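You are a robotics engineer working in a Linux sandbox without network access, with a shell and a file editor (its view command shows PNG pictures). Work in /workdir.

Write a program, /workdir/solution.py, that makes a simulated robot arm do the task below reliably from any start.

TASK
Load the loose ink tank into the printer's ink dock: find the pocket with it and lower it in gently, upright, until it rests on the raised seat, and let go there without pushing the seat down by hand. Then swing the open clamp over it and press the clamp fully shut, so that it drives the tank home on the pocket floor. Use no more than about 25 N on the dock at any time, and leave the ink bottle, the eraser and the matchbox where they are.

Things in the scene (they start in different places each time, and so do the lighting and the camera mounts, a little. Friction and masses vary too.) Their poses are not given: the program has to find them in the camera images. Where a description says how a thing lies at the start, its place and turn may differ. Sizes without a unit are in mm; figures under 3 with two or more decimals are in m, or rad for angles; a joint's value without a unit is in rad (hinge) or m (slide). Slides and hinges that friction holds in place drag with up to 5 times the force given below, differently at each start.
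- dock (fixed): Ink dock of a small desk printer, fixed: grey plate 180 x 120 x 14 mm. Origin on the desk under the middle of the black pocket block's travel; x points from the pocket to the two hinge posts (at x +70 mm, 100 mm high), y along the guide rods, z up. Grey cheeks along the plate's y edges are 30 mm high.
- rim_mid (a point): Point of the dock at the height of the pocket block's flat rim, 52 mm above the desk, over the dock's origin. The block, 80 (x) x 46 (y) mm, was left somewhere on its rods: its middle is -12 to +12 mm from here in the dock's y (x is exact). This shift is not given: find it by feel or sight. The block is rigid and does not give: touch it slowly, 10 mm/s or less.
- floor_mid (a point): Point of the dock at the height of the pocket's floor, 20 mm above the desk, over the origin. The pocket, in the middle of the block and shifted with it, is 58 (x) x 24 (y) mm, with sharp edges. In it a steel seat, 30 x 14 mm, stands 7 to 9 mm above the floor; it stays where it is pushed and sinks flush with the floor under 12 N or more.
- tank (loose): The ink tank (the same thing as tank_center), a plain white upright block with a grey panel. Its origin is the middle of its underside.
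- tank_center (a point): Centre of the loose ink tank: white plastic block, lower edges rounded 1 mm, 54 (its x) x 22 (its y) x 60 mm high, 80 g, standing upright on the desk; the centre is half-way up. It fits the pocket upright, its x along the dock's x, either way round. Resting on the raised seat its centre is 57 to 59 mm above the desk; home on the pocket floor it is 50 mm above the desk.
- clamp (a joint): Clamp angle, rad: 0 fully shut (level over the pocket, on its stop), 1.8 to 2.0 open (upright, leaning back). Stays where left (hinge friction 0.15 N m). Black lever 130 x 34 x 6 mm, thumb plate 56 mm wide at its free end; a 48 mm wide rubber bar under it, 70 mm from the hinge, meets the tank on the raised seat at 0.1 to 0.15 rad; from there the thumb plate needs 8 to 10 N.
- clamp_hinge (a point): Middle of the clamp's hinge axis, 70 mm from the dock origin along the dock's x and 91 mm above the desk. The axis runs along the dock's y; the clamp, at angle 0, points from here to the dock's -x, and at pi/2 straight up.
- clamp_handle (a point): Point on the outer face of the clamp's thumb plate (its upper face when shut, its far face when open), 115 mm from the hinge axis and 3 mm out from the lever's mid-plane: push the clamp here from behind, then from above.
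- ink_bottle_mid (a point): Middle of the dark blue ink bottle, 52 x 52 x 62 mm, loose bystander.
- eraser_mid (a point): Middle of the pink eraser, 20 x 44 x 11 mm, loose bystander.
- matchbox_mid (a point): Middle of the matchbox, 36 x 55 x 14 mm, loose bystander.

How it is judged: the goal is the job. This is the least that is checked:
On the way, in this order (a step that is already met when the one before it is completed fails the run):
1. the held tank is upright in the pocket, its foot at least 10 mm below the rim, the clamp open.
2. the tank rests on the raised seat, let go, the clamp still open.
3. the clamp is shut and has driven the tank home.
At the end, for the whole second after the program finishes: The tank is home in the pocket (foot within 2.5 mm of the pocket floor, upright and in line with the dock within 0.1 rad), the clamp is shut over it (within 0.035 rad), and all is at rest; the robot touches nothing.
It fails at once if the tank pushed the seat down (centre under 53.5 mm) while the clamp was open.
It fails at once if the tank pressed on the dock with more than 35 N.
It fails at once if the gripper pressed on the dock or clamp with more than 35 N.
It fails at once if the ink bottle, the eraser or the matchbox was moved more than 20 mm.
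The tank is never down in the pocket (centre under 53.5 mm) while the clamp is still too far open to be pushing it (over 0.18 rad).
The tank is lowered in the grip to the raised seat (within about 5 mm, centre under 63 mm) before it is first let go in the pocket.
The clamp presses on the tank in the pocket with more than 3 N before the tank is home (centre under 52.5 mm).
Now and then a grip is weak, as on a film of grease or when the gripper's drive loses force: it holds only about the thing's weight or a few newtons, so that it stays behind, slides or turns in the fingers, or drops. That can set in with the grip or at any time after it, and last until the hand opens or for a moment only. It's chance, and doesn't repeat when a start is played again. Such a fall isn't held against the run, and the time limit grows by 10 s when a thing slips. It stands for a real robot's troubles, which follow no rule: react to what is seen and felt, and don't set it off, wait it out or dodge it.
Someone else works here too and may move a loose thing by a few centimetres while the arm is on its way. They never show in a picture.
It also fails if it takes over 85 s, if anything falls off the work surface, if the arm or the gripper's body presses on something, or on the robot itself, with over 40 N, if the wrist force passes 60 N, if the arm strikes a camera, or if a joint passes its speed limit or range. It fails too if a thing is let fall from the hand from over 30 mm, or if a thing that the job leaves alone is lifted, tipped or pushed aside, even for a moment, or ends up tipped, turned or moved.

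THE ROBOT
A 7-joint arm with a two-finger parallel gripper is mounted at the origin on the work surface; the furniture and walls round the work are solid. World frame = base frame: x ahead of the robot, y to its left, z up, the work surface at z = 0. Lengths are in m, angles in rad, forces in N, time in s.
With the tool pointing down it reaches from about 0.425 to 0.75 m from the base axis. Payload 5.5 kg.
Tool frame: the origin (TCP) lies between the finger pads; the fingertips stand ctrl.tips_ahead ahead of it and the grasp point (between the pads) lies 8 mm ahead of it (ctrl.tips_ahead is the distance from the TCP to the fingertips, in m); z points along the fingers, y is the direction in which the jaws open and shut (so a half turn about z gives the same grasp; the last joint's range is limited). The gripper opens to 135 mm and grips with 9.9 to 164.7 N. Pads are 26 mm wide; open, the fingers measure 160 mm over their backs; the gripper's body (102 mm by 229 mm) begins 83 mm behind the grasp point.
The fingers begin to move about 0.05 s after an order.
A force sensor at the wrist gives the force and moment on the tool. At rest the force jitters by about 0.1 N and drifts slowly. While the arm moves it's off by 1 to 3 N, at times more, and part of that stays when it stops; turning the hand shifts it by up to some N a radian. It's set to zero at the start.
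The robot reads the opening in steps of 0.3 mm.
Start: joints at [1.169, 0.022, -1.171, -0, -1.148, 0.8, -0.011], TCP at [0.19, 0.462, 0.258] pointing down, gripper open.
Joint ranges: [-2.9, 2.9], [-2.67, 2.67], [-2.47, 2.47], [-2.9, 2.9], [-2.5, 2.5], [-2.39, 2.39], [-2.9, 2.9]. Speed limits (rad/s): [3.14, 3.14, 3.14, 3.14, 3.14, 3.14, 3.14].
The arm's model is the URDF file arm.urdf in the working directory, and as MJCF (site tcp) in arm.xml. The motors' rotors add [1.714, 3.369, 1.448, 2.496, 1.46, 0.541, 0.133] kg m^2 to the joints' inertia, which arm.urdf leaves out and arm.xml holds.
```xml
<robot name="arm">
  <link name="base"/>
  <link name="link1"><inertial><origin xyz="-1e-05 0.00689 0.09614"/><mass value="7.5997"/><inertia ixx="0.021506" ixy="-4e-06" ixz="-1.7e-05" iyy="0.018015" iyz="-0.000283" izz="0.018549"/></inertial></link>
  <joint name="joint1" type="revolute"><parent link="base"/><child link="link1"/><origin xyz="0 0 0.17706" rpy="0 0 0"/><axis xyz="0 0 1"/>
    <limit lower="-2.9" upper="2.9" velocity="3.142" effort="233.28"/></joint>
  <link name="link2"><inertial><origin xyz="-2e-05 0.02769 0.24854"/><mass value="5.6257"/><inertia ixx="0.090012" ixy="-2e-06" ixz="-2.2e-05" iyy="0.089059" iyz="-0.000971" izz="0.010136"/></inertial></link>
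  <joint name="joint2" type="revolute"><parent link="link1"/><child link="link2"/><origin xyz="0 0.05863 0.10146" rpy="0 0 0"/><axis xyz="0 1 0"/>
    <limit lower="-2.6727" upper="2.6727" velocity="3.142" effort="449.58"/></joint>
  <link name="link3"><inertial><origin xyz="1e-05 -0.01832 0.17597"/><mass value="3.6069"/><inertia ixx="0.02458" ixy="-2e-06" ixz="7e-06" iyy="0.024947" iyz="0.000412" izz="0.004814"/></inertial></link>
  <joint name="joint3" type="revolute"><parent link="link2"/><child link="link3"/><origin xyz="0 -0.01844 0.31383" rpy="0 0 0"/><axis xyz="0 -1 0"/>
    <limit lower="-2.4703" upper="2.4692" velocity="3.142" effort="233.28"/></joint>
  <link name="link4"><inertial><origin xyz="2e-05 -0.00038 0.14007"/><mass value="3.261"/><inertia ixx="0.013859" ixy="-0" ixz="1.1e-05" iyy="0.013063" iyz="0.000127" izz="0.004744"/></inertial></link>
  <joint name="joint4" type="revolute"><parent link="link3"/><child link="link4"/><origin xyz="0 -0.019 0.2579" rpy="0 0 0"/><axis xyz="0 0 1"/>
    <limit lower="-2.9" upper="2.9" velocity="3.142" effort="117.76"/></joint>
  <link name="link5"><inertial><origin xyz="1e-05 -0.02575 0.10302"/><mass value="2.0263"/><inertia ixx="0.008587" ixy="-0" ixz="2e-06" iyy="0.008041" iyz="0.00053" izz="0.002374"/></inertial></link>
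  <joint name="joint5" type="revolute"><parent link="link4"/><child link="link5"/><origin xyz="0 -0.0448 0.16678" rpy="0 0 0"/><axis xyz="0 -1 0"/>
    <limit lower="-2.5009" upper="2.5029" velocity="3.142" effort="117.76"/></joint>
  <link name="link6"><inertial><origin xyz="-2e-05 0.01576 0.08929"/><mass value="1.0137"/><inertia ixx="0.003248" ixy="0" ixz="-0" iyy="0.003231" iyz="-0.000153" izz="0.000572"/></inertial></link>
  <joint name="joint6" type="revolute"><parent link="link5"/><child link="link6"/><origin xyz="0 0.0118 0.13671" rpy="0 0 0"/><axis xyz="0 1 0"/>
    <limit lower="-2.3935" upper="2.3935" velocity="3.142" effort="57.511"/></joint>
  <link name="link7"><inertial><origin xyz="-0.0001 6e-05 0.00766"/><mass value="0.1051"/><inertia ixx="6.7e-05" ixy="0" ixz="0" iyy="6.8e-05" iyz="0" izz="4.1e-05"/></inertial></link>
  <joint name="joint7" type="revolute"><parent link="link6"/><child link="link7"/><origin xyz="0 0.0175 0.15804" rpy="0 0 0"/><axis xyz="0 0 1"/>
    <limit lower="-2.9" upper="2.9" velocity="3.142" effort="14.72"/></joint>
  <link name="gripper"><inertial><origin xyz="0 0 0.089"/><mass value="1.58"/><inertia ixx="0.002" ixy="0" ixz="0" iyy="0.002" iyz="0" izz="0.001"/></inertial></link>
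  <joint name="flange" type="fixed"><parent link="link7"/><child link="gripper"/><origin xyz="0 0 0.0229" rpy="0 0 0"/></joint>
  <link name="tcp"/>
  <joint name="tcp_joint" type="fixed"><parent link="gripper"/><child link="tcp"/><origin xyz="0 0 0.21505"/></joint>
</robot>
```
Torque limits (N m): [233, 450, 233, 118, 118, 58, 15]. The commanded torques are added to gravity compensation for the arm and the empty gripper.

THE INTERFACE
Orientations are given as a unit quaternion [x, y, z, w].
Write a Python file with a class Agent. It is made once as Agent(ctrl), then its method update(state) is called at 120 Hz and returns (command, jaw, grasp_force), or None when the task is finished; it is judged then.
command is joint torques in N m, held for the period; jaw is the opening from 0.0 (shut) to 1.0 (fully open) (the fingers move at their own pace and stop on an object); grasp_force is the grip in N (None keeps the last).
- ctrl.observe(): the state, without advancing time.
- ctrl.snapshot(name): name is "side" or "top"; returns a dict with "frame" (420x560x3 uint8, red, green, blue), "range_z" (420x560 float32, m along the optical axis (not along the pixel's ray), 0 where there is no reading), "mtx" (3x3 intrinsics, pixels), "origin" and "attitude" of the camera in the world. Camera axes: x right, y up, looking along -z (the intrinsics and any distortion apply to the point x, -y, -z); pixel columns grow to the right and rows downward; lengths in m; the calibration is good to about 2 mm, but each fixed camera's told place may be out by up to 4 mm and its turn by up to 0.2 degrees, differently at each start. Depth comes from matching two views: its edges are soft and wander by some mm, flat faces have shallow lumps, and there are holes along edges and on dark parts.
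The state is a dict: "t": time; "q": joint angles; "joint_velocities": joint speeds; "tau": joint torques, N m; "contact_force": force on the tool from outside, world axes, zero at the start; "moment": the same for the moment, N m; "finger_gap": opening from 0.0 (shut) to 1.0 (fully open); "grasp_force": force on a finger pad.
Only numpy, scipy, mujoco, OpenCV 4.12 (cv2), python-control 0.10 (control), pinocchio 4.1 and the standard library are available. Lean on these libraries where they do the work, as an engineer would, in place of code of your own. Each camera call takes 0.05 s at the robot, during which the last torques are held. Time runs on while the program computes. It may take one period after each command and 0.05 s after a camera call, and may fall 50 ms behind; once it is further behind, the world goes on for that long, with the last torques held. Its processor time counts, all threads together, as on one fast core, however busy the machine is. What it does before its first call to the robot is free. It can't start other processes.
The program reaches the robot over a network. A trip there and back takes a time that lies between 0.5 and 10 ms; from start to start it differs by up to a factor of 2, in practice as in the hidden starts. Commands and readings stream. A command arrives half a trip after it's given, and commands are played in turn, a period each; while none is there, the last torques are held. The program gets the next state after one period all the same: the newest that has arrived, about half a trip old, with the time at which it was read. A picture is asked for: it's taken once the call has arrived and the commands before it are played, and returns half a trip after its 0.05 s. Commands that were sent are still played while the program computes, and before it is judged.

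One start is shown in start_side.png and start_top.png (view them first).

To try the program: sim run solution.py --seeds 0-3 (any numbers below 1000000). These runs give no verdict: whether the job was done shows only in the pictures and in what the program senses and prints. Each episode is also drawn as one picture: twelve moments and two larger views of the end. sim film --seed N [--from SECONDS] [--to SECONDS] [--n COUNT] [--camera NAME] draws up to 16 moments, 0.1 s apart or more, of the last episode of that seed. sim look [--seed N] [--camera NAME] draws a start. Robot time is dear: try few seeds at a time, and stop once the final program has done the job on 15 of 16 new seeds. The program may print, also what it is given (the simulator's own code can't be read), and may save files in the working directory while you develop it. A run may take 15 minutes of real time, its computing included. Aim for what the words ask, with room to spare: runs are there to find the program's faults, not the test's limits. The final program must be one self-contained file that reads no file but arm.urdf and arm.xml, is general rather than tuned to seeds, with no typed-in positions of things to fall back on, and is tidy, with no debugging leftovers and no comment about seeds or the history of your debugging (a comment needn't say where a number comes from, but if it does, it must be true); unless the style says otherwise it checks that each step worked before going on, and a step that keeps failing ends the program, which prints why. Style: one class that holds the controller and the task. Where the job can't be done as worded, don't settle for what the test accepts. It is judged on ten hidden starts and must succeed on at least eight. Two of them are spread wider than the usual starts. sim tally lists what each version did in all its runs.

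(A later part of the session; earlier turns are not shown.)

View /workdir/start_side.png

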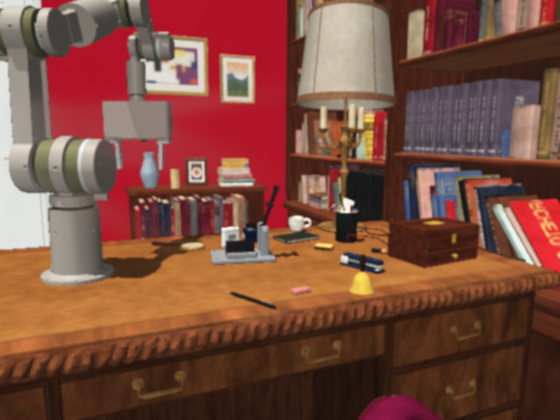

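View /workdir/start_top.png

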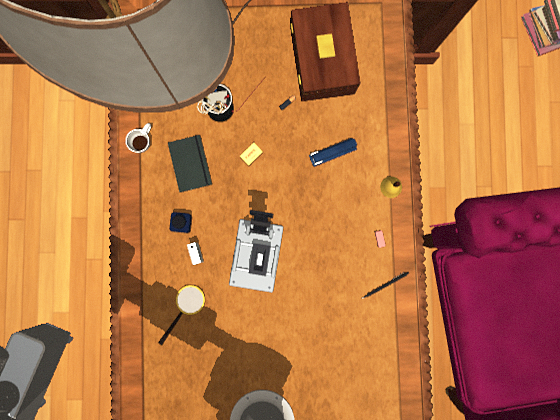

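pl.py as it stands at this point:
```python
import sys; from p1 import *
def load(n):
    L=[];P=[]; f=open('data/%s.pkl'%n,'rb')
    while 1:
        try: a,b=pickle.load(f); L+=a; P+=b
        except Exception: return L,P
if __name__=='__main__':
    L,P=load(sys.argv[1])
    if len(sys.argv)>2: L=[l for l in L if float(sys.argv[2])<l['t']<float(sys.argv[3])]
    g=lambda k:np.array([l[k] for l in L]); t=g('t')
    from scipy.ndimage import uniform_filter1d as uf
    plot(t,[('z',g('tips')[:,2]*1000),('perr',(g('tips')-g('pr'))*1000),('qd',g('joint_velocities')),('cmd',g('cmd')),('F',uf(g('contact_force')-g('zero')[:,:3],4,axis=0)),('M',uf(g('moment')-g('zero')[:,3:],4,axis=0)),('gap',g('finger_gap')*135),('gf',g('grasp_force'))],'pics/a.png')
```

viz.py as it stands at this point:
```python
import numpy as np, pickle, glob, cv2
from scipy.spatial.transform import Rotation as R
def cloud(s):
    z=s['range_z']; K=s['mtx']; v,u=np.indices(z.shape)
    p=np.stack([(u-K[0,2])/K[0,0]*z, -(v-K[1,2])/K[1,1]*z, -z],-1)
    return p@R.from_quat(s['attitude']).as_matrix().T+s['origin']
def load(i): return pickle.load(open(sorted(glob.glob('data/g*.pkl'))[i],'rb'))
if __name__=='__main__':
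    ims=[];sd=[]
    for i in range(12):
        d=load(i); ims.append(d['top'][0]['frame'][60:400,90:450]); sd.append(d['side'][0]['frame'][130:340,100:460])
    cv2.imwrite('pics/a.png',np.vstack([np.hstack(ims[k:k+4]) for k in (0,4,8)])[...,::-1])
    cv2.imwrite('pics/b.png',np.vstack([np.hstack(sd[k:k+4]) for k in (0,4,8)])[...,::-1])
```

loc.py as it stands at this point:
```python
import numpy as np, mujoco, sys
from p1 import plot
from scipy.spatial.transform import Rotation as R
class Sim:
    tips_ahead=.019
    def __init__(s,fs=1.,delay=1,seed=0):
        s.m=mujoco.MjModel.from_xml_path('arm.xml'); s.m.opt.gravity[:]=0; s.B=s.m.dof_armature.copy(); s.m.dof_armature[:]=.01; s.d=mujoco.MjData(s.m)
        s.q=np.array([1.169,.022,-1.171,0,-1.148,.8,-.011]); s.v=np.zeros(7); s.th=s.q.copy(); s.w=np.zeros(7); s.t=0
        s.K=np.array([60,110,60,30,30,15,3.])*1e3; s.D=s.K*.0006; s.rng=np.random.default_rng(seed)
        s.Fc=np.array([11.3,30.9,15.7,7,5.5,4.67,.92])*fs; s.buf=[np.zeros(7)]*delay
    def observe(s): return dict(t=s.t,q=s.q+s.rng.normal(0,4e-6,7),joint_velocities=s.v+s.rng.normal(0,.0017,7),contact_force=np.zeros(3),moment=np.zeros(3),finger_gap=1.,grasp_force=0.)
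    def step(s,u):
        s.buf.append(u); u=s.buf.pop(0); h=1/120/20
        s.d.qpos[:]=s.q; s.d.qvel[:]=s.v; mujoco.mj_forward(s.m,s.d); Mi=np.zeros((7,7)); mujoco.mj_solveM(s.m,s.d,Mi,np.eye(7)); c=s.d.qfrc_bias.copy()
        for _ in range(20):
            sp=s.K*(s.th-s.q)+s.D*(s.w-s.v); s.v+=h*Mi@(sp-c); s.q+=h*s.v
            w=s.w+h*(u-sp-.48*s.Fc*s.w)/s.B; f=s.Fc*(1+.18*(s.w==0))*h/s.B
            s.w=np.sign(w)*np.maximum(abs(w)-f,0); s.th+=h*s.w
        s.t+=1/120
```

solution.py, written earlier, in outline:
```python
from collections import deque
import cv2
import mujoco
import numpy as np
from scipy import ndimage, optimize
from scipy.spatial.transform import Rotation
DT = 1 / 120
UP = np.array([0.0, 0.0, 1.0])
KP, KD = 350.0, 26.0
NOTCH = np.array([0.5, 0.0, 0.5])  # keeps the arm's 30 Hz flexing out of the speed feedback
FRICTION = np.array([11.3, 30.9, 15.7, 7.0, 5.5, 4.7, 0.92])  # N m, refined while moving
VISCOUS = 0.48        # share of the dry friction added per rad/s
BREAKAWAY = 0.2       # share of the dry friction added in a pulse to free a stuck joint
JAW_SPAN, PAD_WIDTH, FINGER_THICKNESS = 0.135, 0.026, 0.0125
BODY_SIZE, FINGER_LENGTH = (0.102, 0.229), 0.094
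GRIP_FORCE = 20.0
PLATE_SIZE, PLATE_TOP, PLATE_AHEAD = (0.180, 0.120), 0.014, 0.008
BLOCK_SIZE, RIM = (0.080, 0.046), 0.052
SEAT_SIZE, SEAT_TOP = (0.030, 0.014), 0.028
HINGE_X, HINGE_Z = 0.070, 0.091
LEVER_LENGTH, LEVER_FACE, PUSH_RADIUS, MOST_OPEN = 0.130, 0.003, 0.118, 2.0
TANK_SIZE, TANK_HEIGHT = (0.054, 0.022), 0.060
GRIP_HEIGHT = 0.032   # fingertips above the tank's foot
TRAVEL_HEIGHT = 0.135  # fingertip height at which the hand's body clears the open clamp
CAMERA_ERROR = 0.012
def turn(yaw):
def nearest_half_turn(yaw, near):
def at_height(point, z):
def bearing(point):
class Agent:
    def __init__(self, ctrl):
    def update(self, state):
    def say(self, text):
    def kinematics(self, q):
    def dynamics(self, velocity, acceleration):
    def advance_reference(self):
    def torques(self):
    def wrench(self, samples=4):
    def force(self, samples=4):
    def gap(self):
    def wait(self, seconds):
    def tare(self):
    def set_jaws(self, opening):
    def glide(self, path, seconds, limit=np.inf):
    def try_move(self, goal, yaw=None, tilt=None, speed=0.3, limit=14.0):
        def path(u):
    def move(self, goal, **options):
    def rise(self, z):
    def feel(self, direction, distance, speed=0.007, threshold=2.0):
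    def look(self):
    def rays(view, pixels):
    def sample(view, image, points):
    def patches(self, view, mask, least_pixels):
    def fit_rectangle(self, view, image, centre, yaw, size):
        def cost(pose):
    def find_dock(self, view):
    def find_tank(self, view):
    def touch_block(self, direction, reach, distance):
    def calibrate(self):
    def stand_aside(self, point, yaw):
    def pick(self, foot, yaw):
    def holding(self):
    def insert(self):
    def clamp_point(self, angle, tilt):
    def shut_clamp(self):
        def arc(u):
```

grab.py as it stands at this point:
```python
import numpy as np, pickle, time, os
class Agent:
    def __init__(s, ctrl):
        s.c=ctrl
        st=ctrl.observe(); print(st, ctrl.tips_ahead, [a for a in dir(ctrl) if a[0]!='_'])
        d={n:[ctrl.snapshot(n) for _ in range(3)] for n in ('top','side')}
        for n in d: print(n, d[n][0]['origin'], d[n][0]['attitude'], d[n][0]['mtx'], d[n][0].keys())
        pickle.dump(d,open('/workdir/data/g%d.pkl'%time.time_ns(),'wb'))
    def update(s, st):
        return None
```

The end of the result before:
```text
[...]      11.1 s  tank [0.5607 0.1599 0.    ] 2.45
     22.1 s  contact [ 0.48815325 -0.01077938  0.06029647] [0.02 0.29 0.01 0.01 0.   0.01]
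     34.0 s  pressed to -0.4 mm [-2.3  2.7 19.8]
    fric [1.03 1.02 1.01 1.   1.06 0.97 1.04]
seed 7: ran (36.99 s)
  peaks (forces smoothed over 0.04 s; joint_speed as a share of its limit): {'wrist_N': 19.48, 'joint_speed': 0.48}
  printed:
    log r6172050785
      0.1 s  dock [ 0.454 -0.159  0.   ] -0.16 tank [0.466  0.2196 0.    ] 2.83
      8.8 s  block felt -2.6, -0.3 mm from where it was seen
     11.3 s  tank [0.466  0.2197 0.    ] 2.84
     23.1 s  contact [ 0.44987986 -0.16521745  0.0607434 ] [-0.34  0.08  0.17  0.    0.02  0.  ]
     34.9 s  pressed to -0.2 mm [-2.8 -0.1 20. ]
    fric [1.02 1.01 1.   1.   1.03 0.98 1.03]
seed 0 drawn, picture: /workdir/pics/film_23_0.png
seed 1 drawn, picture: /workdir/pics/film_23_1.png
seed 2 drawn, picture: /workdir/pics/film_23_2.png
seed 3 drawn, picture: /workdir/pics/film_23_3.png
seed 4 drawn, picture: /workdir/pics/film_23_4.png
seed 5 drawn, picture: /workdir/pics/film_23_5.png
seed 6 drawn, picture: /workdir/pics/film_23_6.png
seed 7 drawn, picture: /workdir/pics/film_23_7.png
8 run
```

```bash
cd /workdir; cat > v4.py <<'E'
from pl import *; from viz import cloud; import solution as so
from scipy.spatial.transform import Rotation as R
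rows=[]
for n in 'r7689105335 r7629442128 r7506999433 r7673775562 r7985496024 r3146920457 r4470134975 r6172050785'.split():
    L,P=load(n); col=[]
    for nm,t,v,tips,yaw,sh in P:
        if nm!='side': continue
        v['rotation']=R.from_quat(v['attitude']).as_matrix(); held=len(col)>0
        X,Z=np.meshgrid(np.arange(-.07,.07,.0007),np.arange(.07,-.09,-.0007)); pts=tips+np.stack([X,0*X-.011,Z],-1).reshape(-1,3)@so.turn(yaw).T-(0 if held else .04)*so.UP
        im=np.stack([so.Agent.sample(v,v['frame'][...,k].astype('f4'),pts) for k in(2,1,0)],-1).reshape(X.shape+(3,)).astype('u1')
        dz=so.Agent.sample(v,v['range_z'],pts)+((pts-v['origin'])@v['rotation'])[:,2]
        d=cv2.applyColorMap(np.clip(dz*2000+128,0,255).astype('u1').reshape(X.shape),cv2.COLORMAP_TURBO)
        for a in (im,d): cv2.rectangle(a,(int(100-27/.7),int(100-28/.7)),(int(100+27/.7),int(100+32/.7)),(0,255,0))
        col+=[im,d]
    rows.append(np.vstack(col))
cv2.imwrite('pics/b.png',np.hstack(rows))
E
python v4.py; python pl.py r7629442128
```

View /workdir/pics/b.png

View /workdir/pics/a.png

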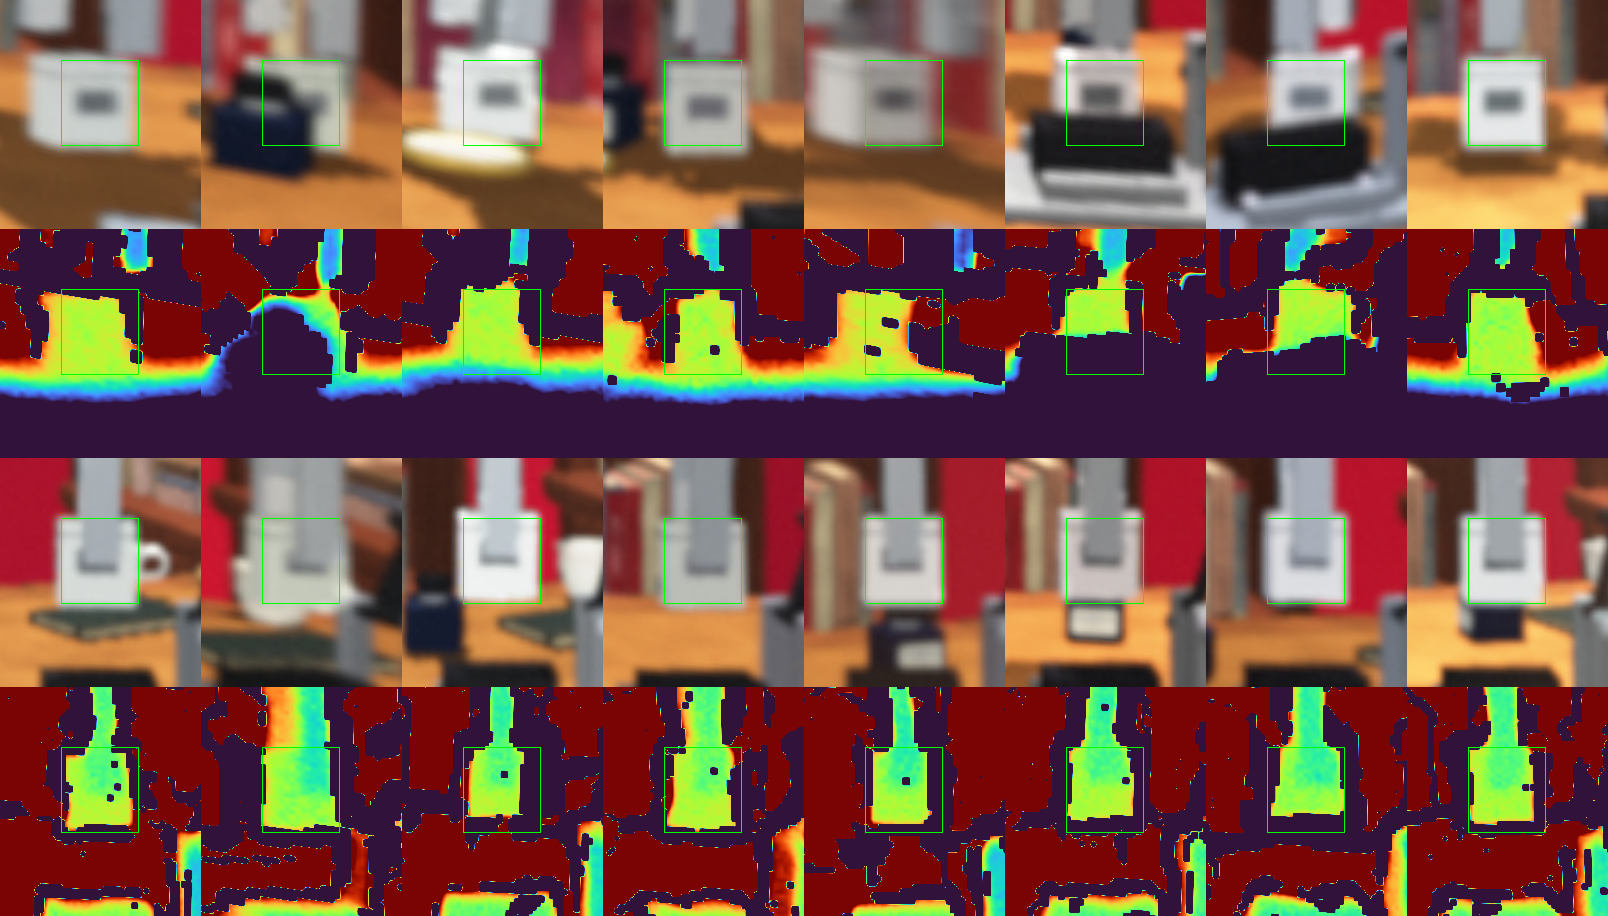

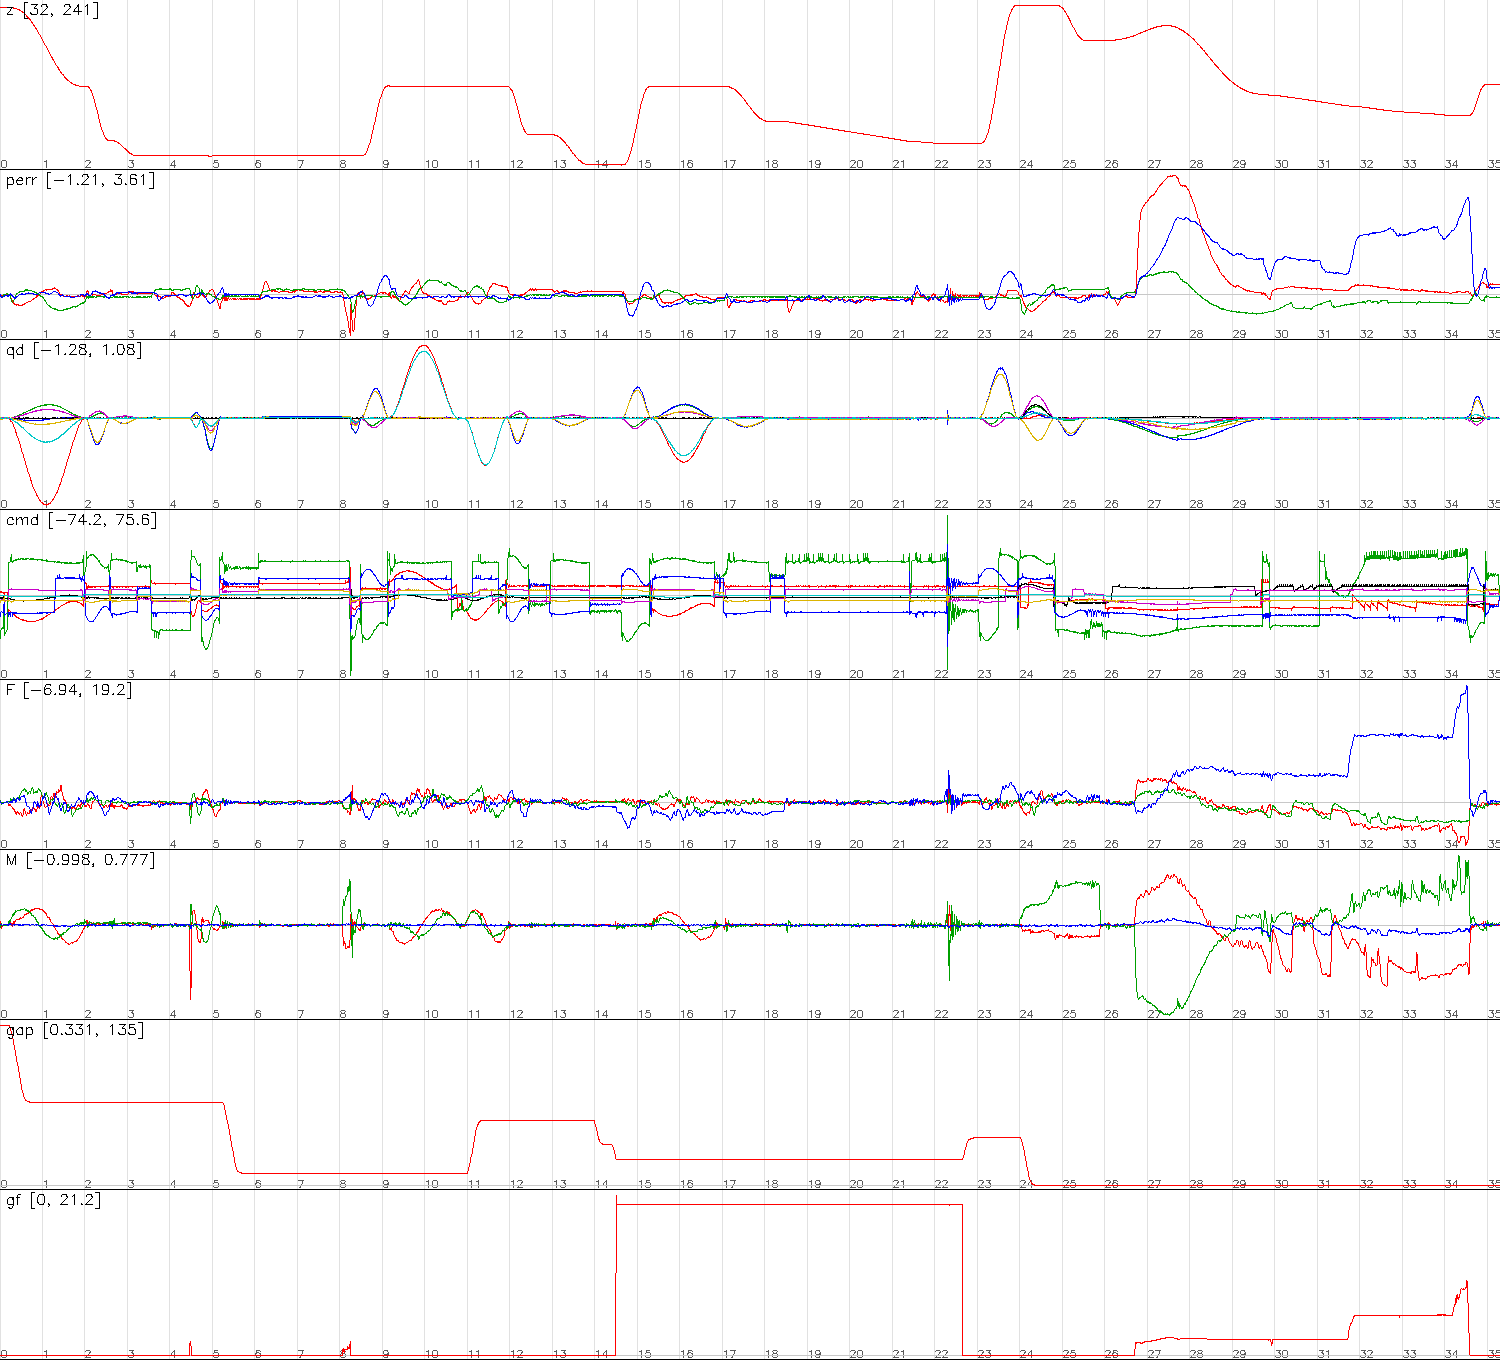

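```bash
cd /workdir; sed -i "s/for _ in range(3)\] for n in ('top','side')/for _ in range(1)] for n in ('top',)/; s/data\/g%d/data\/h%d/" grab.py; sim run grab.py --seeds 100-139 | tail -1; cat > v5.py <<'E'
import glob,pickle,numpy as np,cv2,time, solution as so
from loc import Sim
S=Sim(); A=so.Agent(S); tiles=[]
def look(v):
    S.snapshot=lambda n:dict(v); g=A.look()
    try:
        while 1: next(g)
    except StopIteration as e: return e.value
if __name__=='__main__':
  for f in sorted(glob.glob('data/[gh]*.pkl')):
    t0=time.time(); v=look(pickle.load(open(f,'rb'))['top'][0]); ok=A.find_dock(v); t1=time.time(); T=A.find_tank(v); t2=time.time()
    if not ok or T is None: print(f,'FAIL',ok,T); continue
    foot,yaw=T[:2]; yaw=so.nearest_half_turn(yaw,0)
    lev=np.array([(x,y,0) for x in(.075,.1,.125) for y in(-.028,.028)])@so.turn(A.dock_yaw).T+A.dock
    l=abs((lev-foot)@so.turn(yaw))[:,:2]-[.064,.115]
    m=(v['height']>.024); p=(v['points'][m]-foot)@so.turn(yaw); p=p[(abs(p[:,0])<.018)&(abs(p[:,1])>.02)&(v['height'][m]<.3)]
    print(A.dock[:2].round(3),'%.2f'%A.dock_yaw,'sh %.1f'%((A.pocket-A.dock)@so.turn(A.dock_yaw)[:,1]*1e3),foot.round(3),'%.2f r=%.2f'%(yaw,np.hypot(*foot[:2])),'body %.0f finger %.0f'%(l.max(1).min()*1e3,abs(p[:,1]).min()*1e3 if len(p) else 999),'t %.2f %.2f'%(t1-t0,t2-t1))
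E
python v5.py
```

```text
40 run
[ 0.593 -0.038] 0.27 sh -4.8 [0.485 0.241 0.   ] 0.34 r=0.54 body 161 finger 278 t 0.10 0.01
[ 0.52  -0.169] -0.29 sh 6.9 [0.517 0.113 0.   ] 0.43 r=0.53 body 172 finger 94 t 0.09 0.01
[ 0.414 -0.102] 0.05 sh -10.0 [0.448 0.216 0.   ] -0.07 r=0.50 body 162 finger 263 t 0.09 0.02
[ 0.501 -0.097] -0.25 sh 1.8 [0.334 0.274 0.   ] 0.47 r=0.43 body 319 finger 154 t 0.09 0.01
[ 0.448 -0.096] -0.13 sh -11.2 [0.491 0.048 0.   ] 0.02 r=0.49 body 12 finger 96 t 0.09 0.01
[0.467 0.011] -0.25 sh 2.8 [0.438 0.327 0.   ] 0.74 r=0.55 body 185 finger 20 t 0.08 0.01
[ 0.488 -0.024] -0.07 sh 12.2 [0.561 0.16  0.   ] -0.69 r=0.58 body 43 finger 156 t 0.08 0.01
[ 0.526 -0.13 ] 0.17 sh 8.3 [0.483 0.064 0.   ] -0.61 r=0.49 body 117 finger 75 t 0.07 0.01
[ 0.454 -0.159] -0.16 sh -6.2 [0.466 0.22  0.   ] -0.31 r=0.52 body 204 finger 999 t 0.09 0.01
[ 0.554 -0.126] 0.17 sh 4.3 [0.65  0.043 0.   ] -0.29 r=0.65 body -5 finger 117 t 0.09 0.01
[ 0.468 -0.041] -0.21 sh -0.0 [0.514 0.226 0.   ] 0.34 r=0.56 body 137 finger 311 t 0.09 0.01
[ 0.479 -0.011] -0.28 sh -8.6 [0.578 0.28  0.   ] -0.34 r=0.64 body 158 finger 251 t 0.07 0.01
[ 0.5   -0.235] 0.21 sh 7.7 [0.522 0.227 0.   ] -0.16 r=0.57 body 272 finger 414 t 0.06 0.01
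[ 0.42  -0.142] -0.27 sh 10.7 [0.523 0.09  0.   ] 0.60 r=0.53 body 76 finger 116 t 0.07 0.01
[ 0.544 -0.003] 0.05 sh -5.3 [0.528 0.31  0.   ] 0.30 r=0.61 body 180 finger 111 t 0.07 0.01
[ 0.436 -0.166] -0.12 sh 3.8 [0.433 0.232 0.   ] -0.54 r=0.49 body 199 finger 999 t 0.07 0.01
[0.558 0.004] 0.00 sh -2.8 [0.544 0.195 0.   ] 0.06 r=0.58 body 53 finger 135 t 0.07 0.01
[0.562 0.046] -0.22 sh -2.6 [0.475 0.32  0.   ] -0.53 r=0.57 body 213 finger 21 t 0.08 0.01
[ 0.52  -0.119] -0.02 sh 10.6 [0.499 0.273 0.   ] 0.10 r=0.57 body 258 finger 83 t 0.06 0.02
[ 0.475 -0.078] 0.14 sh -0.1 [0.429 0.084 0.   ] -0.81 r=0.44 body 105 finger 383 t 0.05 0.01
[ 0.487 -0.113] -0.09 sh -5.8 [0.444 0.139 0.   ] 0.13 r=0.46 body 129 finger 193 t 0.05 0.01
data/h1799222224841487933.pkl FAIL True None
[ 0.506 -0.158] -0.10 sh 2.2 [0.559 0.155 0.   ] 0.49 r=0.58 body 155 finger 329 t 0.05 0.03
[ 0.499 -0.205] 0.09 sh 5.7 [0.521 0.076 0.   ] -0.42 r=0.53 body 90 finger 60 t 0.05 0.02
[ 0.54  -0.104] -0.29 sh -10.7 [0.427 0.16  0.   ] -0.99 r=0.46 body 258 finger 135 t 0.06 0.01
[ 0.481 -0.079] 0.06 sh -1.2 [0.513 0.232 0.   ] 0.03 r=0.56 body 164 finger 273 t 0.05 0.01
[ 0.462 -0.21 ] 0.12 sh 1.8 [0.416 0.202 0.   ] -0.57 r=0.46 body 238 finger 999 t 0.05 0.01
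[ 0.476 -0.191] 0.19 sh -12.4 [0.42  0.092 0.   ] -0.56 r=0.43 body 169 finger 115 t 0.04 0.01
[ 0.552 -0.042] 0.27 sh 0.1 [0.504 0.328 0.   ] 0.04 r=0.60 body 201 finger 326 t 0.05 0.01
[ 0.47  -0.079] -0.09 sh 0.3 [0.609 0.031 0.   ] 0.13 r=0.61 body -25 finger 128 t 0.06 0.01
[0.455 0.027] -0.17 sh 1.0 [0.486 0.221 0.   ] -0.61 r=0.53 body 78 finger 60 t 0.05 0.01
[0.421 0.034] -0.21 sh 6.8 [0.512 0.187 0.   ] -0.37 r=0.55 body 17 finger 131 t 0.05 0.01
[ 0.463 -0.208] 0.09 sh 1.1 [0.444 0.072 0.   ] -0.82 r=0.45 body 177 finger 360 t 0.06 0.01
[ 0.582 -0.023] -0.18 sh 7.9 [0.427 0.193 0.   ] -1.03 r=0.47 body 230 finger 334 t 0.05 0.01
[ 0.468 -0.181] 0.05 sh 1.9 [0.484 0.098 0.   ] 0.46 r=0.49 body 133 finger 287 t 0.05 0.02
[ 0.398 -0.177] -0.19 sh -8.7 [0.449 0.223 0.   ] -0.03 r=0.50 body 270 finger 218 t 0.05 0.01
[0.573 0.021] 0.15 sh 4.5 [0.639 0.321 0.   ] -0.33 r=0.72 body 108 finger 24 t 0.06 0.01
[ 0.474 -0.193] -0.19 sh -10.3 [0.671 0.081 0.   ] -0.03 r=0.68 body 150 finger 999 t 0.08 0.01
[ 0.45  -0.154] 0.29 sh -9.6 [0.615 0.08  0.   ] 0.44 r=0.62 body 57 finger 236 t 0.05 0.01
[ 0.561 -0.195] 0.24 sh -5.3 [0.46  0.222 0.   ] 0.83 r=0.51 body 260 finger 256 t 0.05 0.01
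[ 0.523 -0.173] -0.06 sh -10.2 [0.523 0.17  0.   ] 0.73 r=0.55 body 174 finger 69 t 0.05 0.01
[ 0.465 -0.191] 0.24 sh 5.7 [0.571 0.063 0.   ] -0.61 r=0.57 body 57 finger 230 t 0.05 0.01
[ 0.448 -0.082] -0.05 sh 6.9 [0.569 0.264 0.   ] -0.16 r=0.63 body 205 finger 316 t 0.05 0.01
[ 0.539 -0.046] -0.21 sh -9.8 [0.635 0.261 0.   ] 0.23 r=0.69 body 169 finger 449 t 0.06 0.01
[ 0.467 -0.144] 0.05 sh 1.7 [0.543 0.098 0.   ] 0.24 r=0.55 body 88 finger 70 t 0.07 0.01
[ 0.484 -0.155] 0.23 sh 7.3 [0.519 0.21  0.   ] 0.52 r=0.56 body 179 finger 21 t 0.06 0.01
[ 0.412 -0.101] 0.17 sh -4.9 [0.516 0.112 0.   ] 0.26 r=0.53 body 43 finger 112 t 0.05 0.01
[ 0.52  -0.228] 0.29 sh -7.7 [0.442 0.3   0.   ] 0.04 r=0.53 body 356 finger 489 t 0.06 0.01
[ 0.468 -0.136] -0.08 sh 7.7 [0.55  0.214 0.   ] 0.15 r=0.59 body 208 finger 341 t 0.05 0.01
[ 0.54  -0.116] 0.07 sh -1.4 [0.539 0.281 0.   ] 0.66 r=0.61 body 218 finger 500 t 0.06 0.01
[ 0.436 -0.123] 0.26 sh 8.2 [0.492 0.068 0.   ] -0.43 r=0.50 body 12 finger 76 t 0.07 0.01
[ 0.461 -0.047] -0.26 sh 10.9 [0.518 0.119 0.   ] -0.74 r=0.53 body 59 finger 129 t 0.07 0.01
```

```bash
cd /workdir; cat > v6.py <<'E'
from v5 import *
F=sorted(glob.glob('data/[gh]*.pkl')); ims=[]
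for i in (21,29,36,9):
    v=look(pickle.load(open(F[i],'rb'))['top'][0]); sl=np.s_[110:310,110:360]
    white = (np.abs(v["warmth"]) < 0.17) & (v["blue"] > 90)&(v["height"] > 0.042) & (v["height"] < 0.13)
    print(i,[(c.round(3),round(l,3),round(w,3)) for c,y,l,w in A.patches(v,white,30)])
    h=cv2.applyColorMap(np.clip((v['height']+.01)/.11*255,0,255).astype('u1'),cv2.COLORMAP_TURBO); h[white]=255
    ims.append(cv2.resize(np.hstack([v['frame'][sl][...,::-1],h[sl]]),None,fx=2,fy=2,interpolation=0))
cv2.imwrite('pics/a.png',np.vstack([np.hstack(ims[:2]),np.hstack(ims[2:])]))
E
python v6.py
```

View /workdir/pics/a.png

```text
21 [(array([0.824, 0.115, 0.097]), 0.089, 0.06), (array([ 0.56 , -0.192,  0.074]), 0.081, 0.031), (array([0.434, 0.138, 0.053]), 0.042, 0.016)]
29 [(array([0.823, 0.118, 0.096]), 0.088, 0.051), (array([0.607, 0.028, 0.055]), 0.043, 0.016), (array([ 0.543, -0.062,  0.076]), 0.031, 0.029), (array([ 0.543, -0.116,  0.071]), 0.032, 0.021)]
36 [(array([0.837, 0.121, 0.1  ]), 0.071, 0.058), (array([0.638, 0.324, 0.055]), 0.045, 0.021), (array([0.641, 0.057, 0.069]), 0.024, 0.017), (array([0.641, 0.011, 0.073]), 0.042, 0.016), (array([0.571, 0.027, 0.045]), 0.084, 0.039)]
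9 [(array([0.835, 0.111, 0.108]), 0.077, 0.054), (array([0.648, 0.042, 0.054]), 0.05, 0.02), (array([ 0.633, -0.145,  0.08 ]), 0.031, 0.019), (array([ 0.619, -0.101,  0.075]), 0.044, 0.021), (array([ 0.571, -0.137,  0.045]), 0.039, 0.011), (array([ 0.538, -0.117,  0.046]), 0.046, 0.028)]
```

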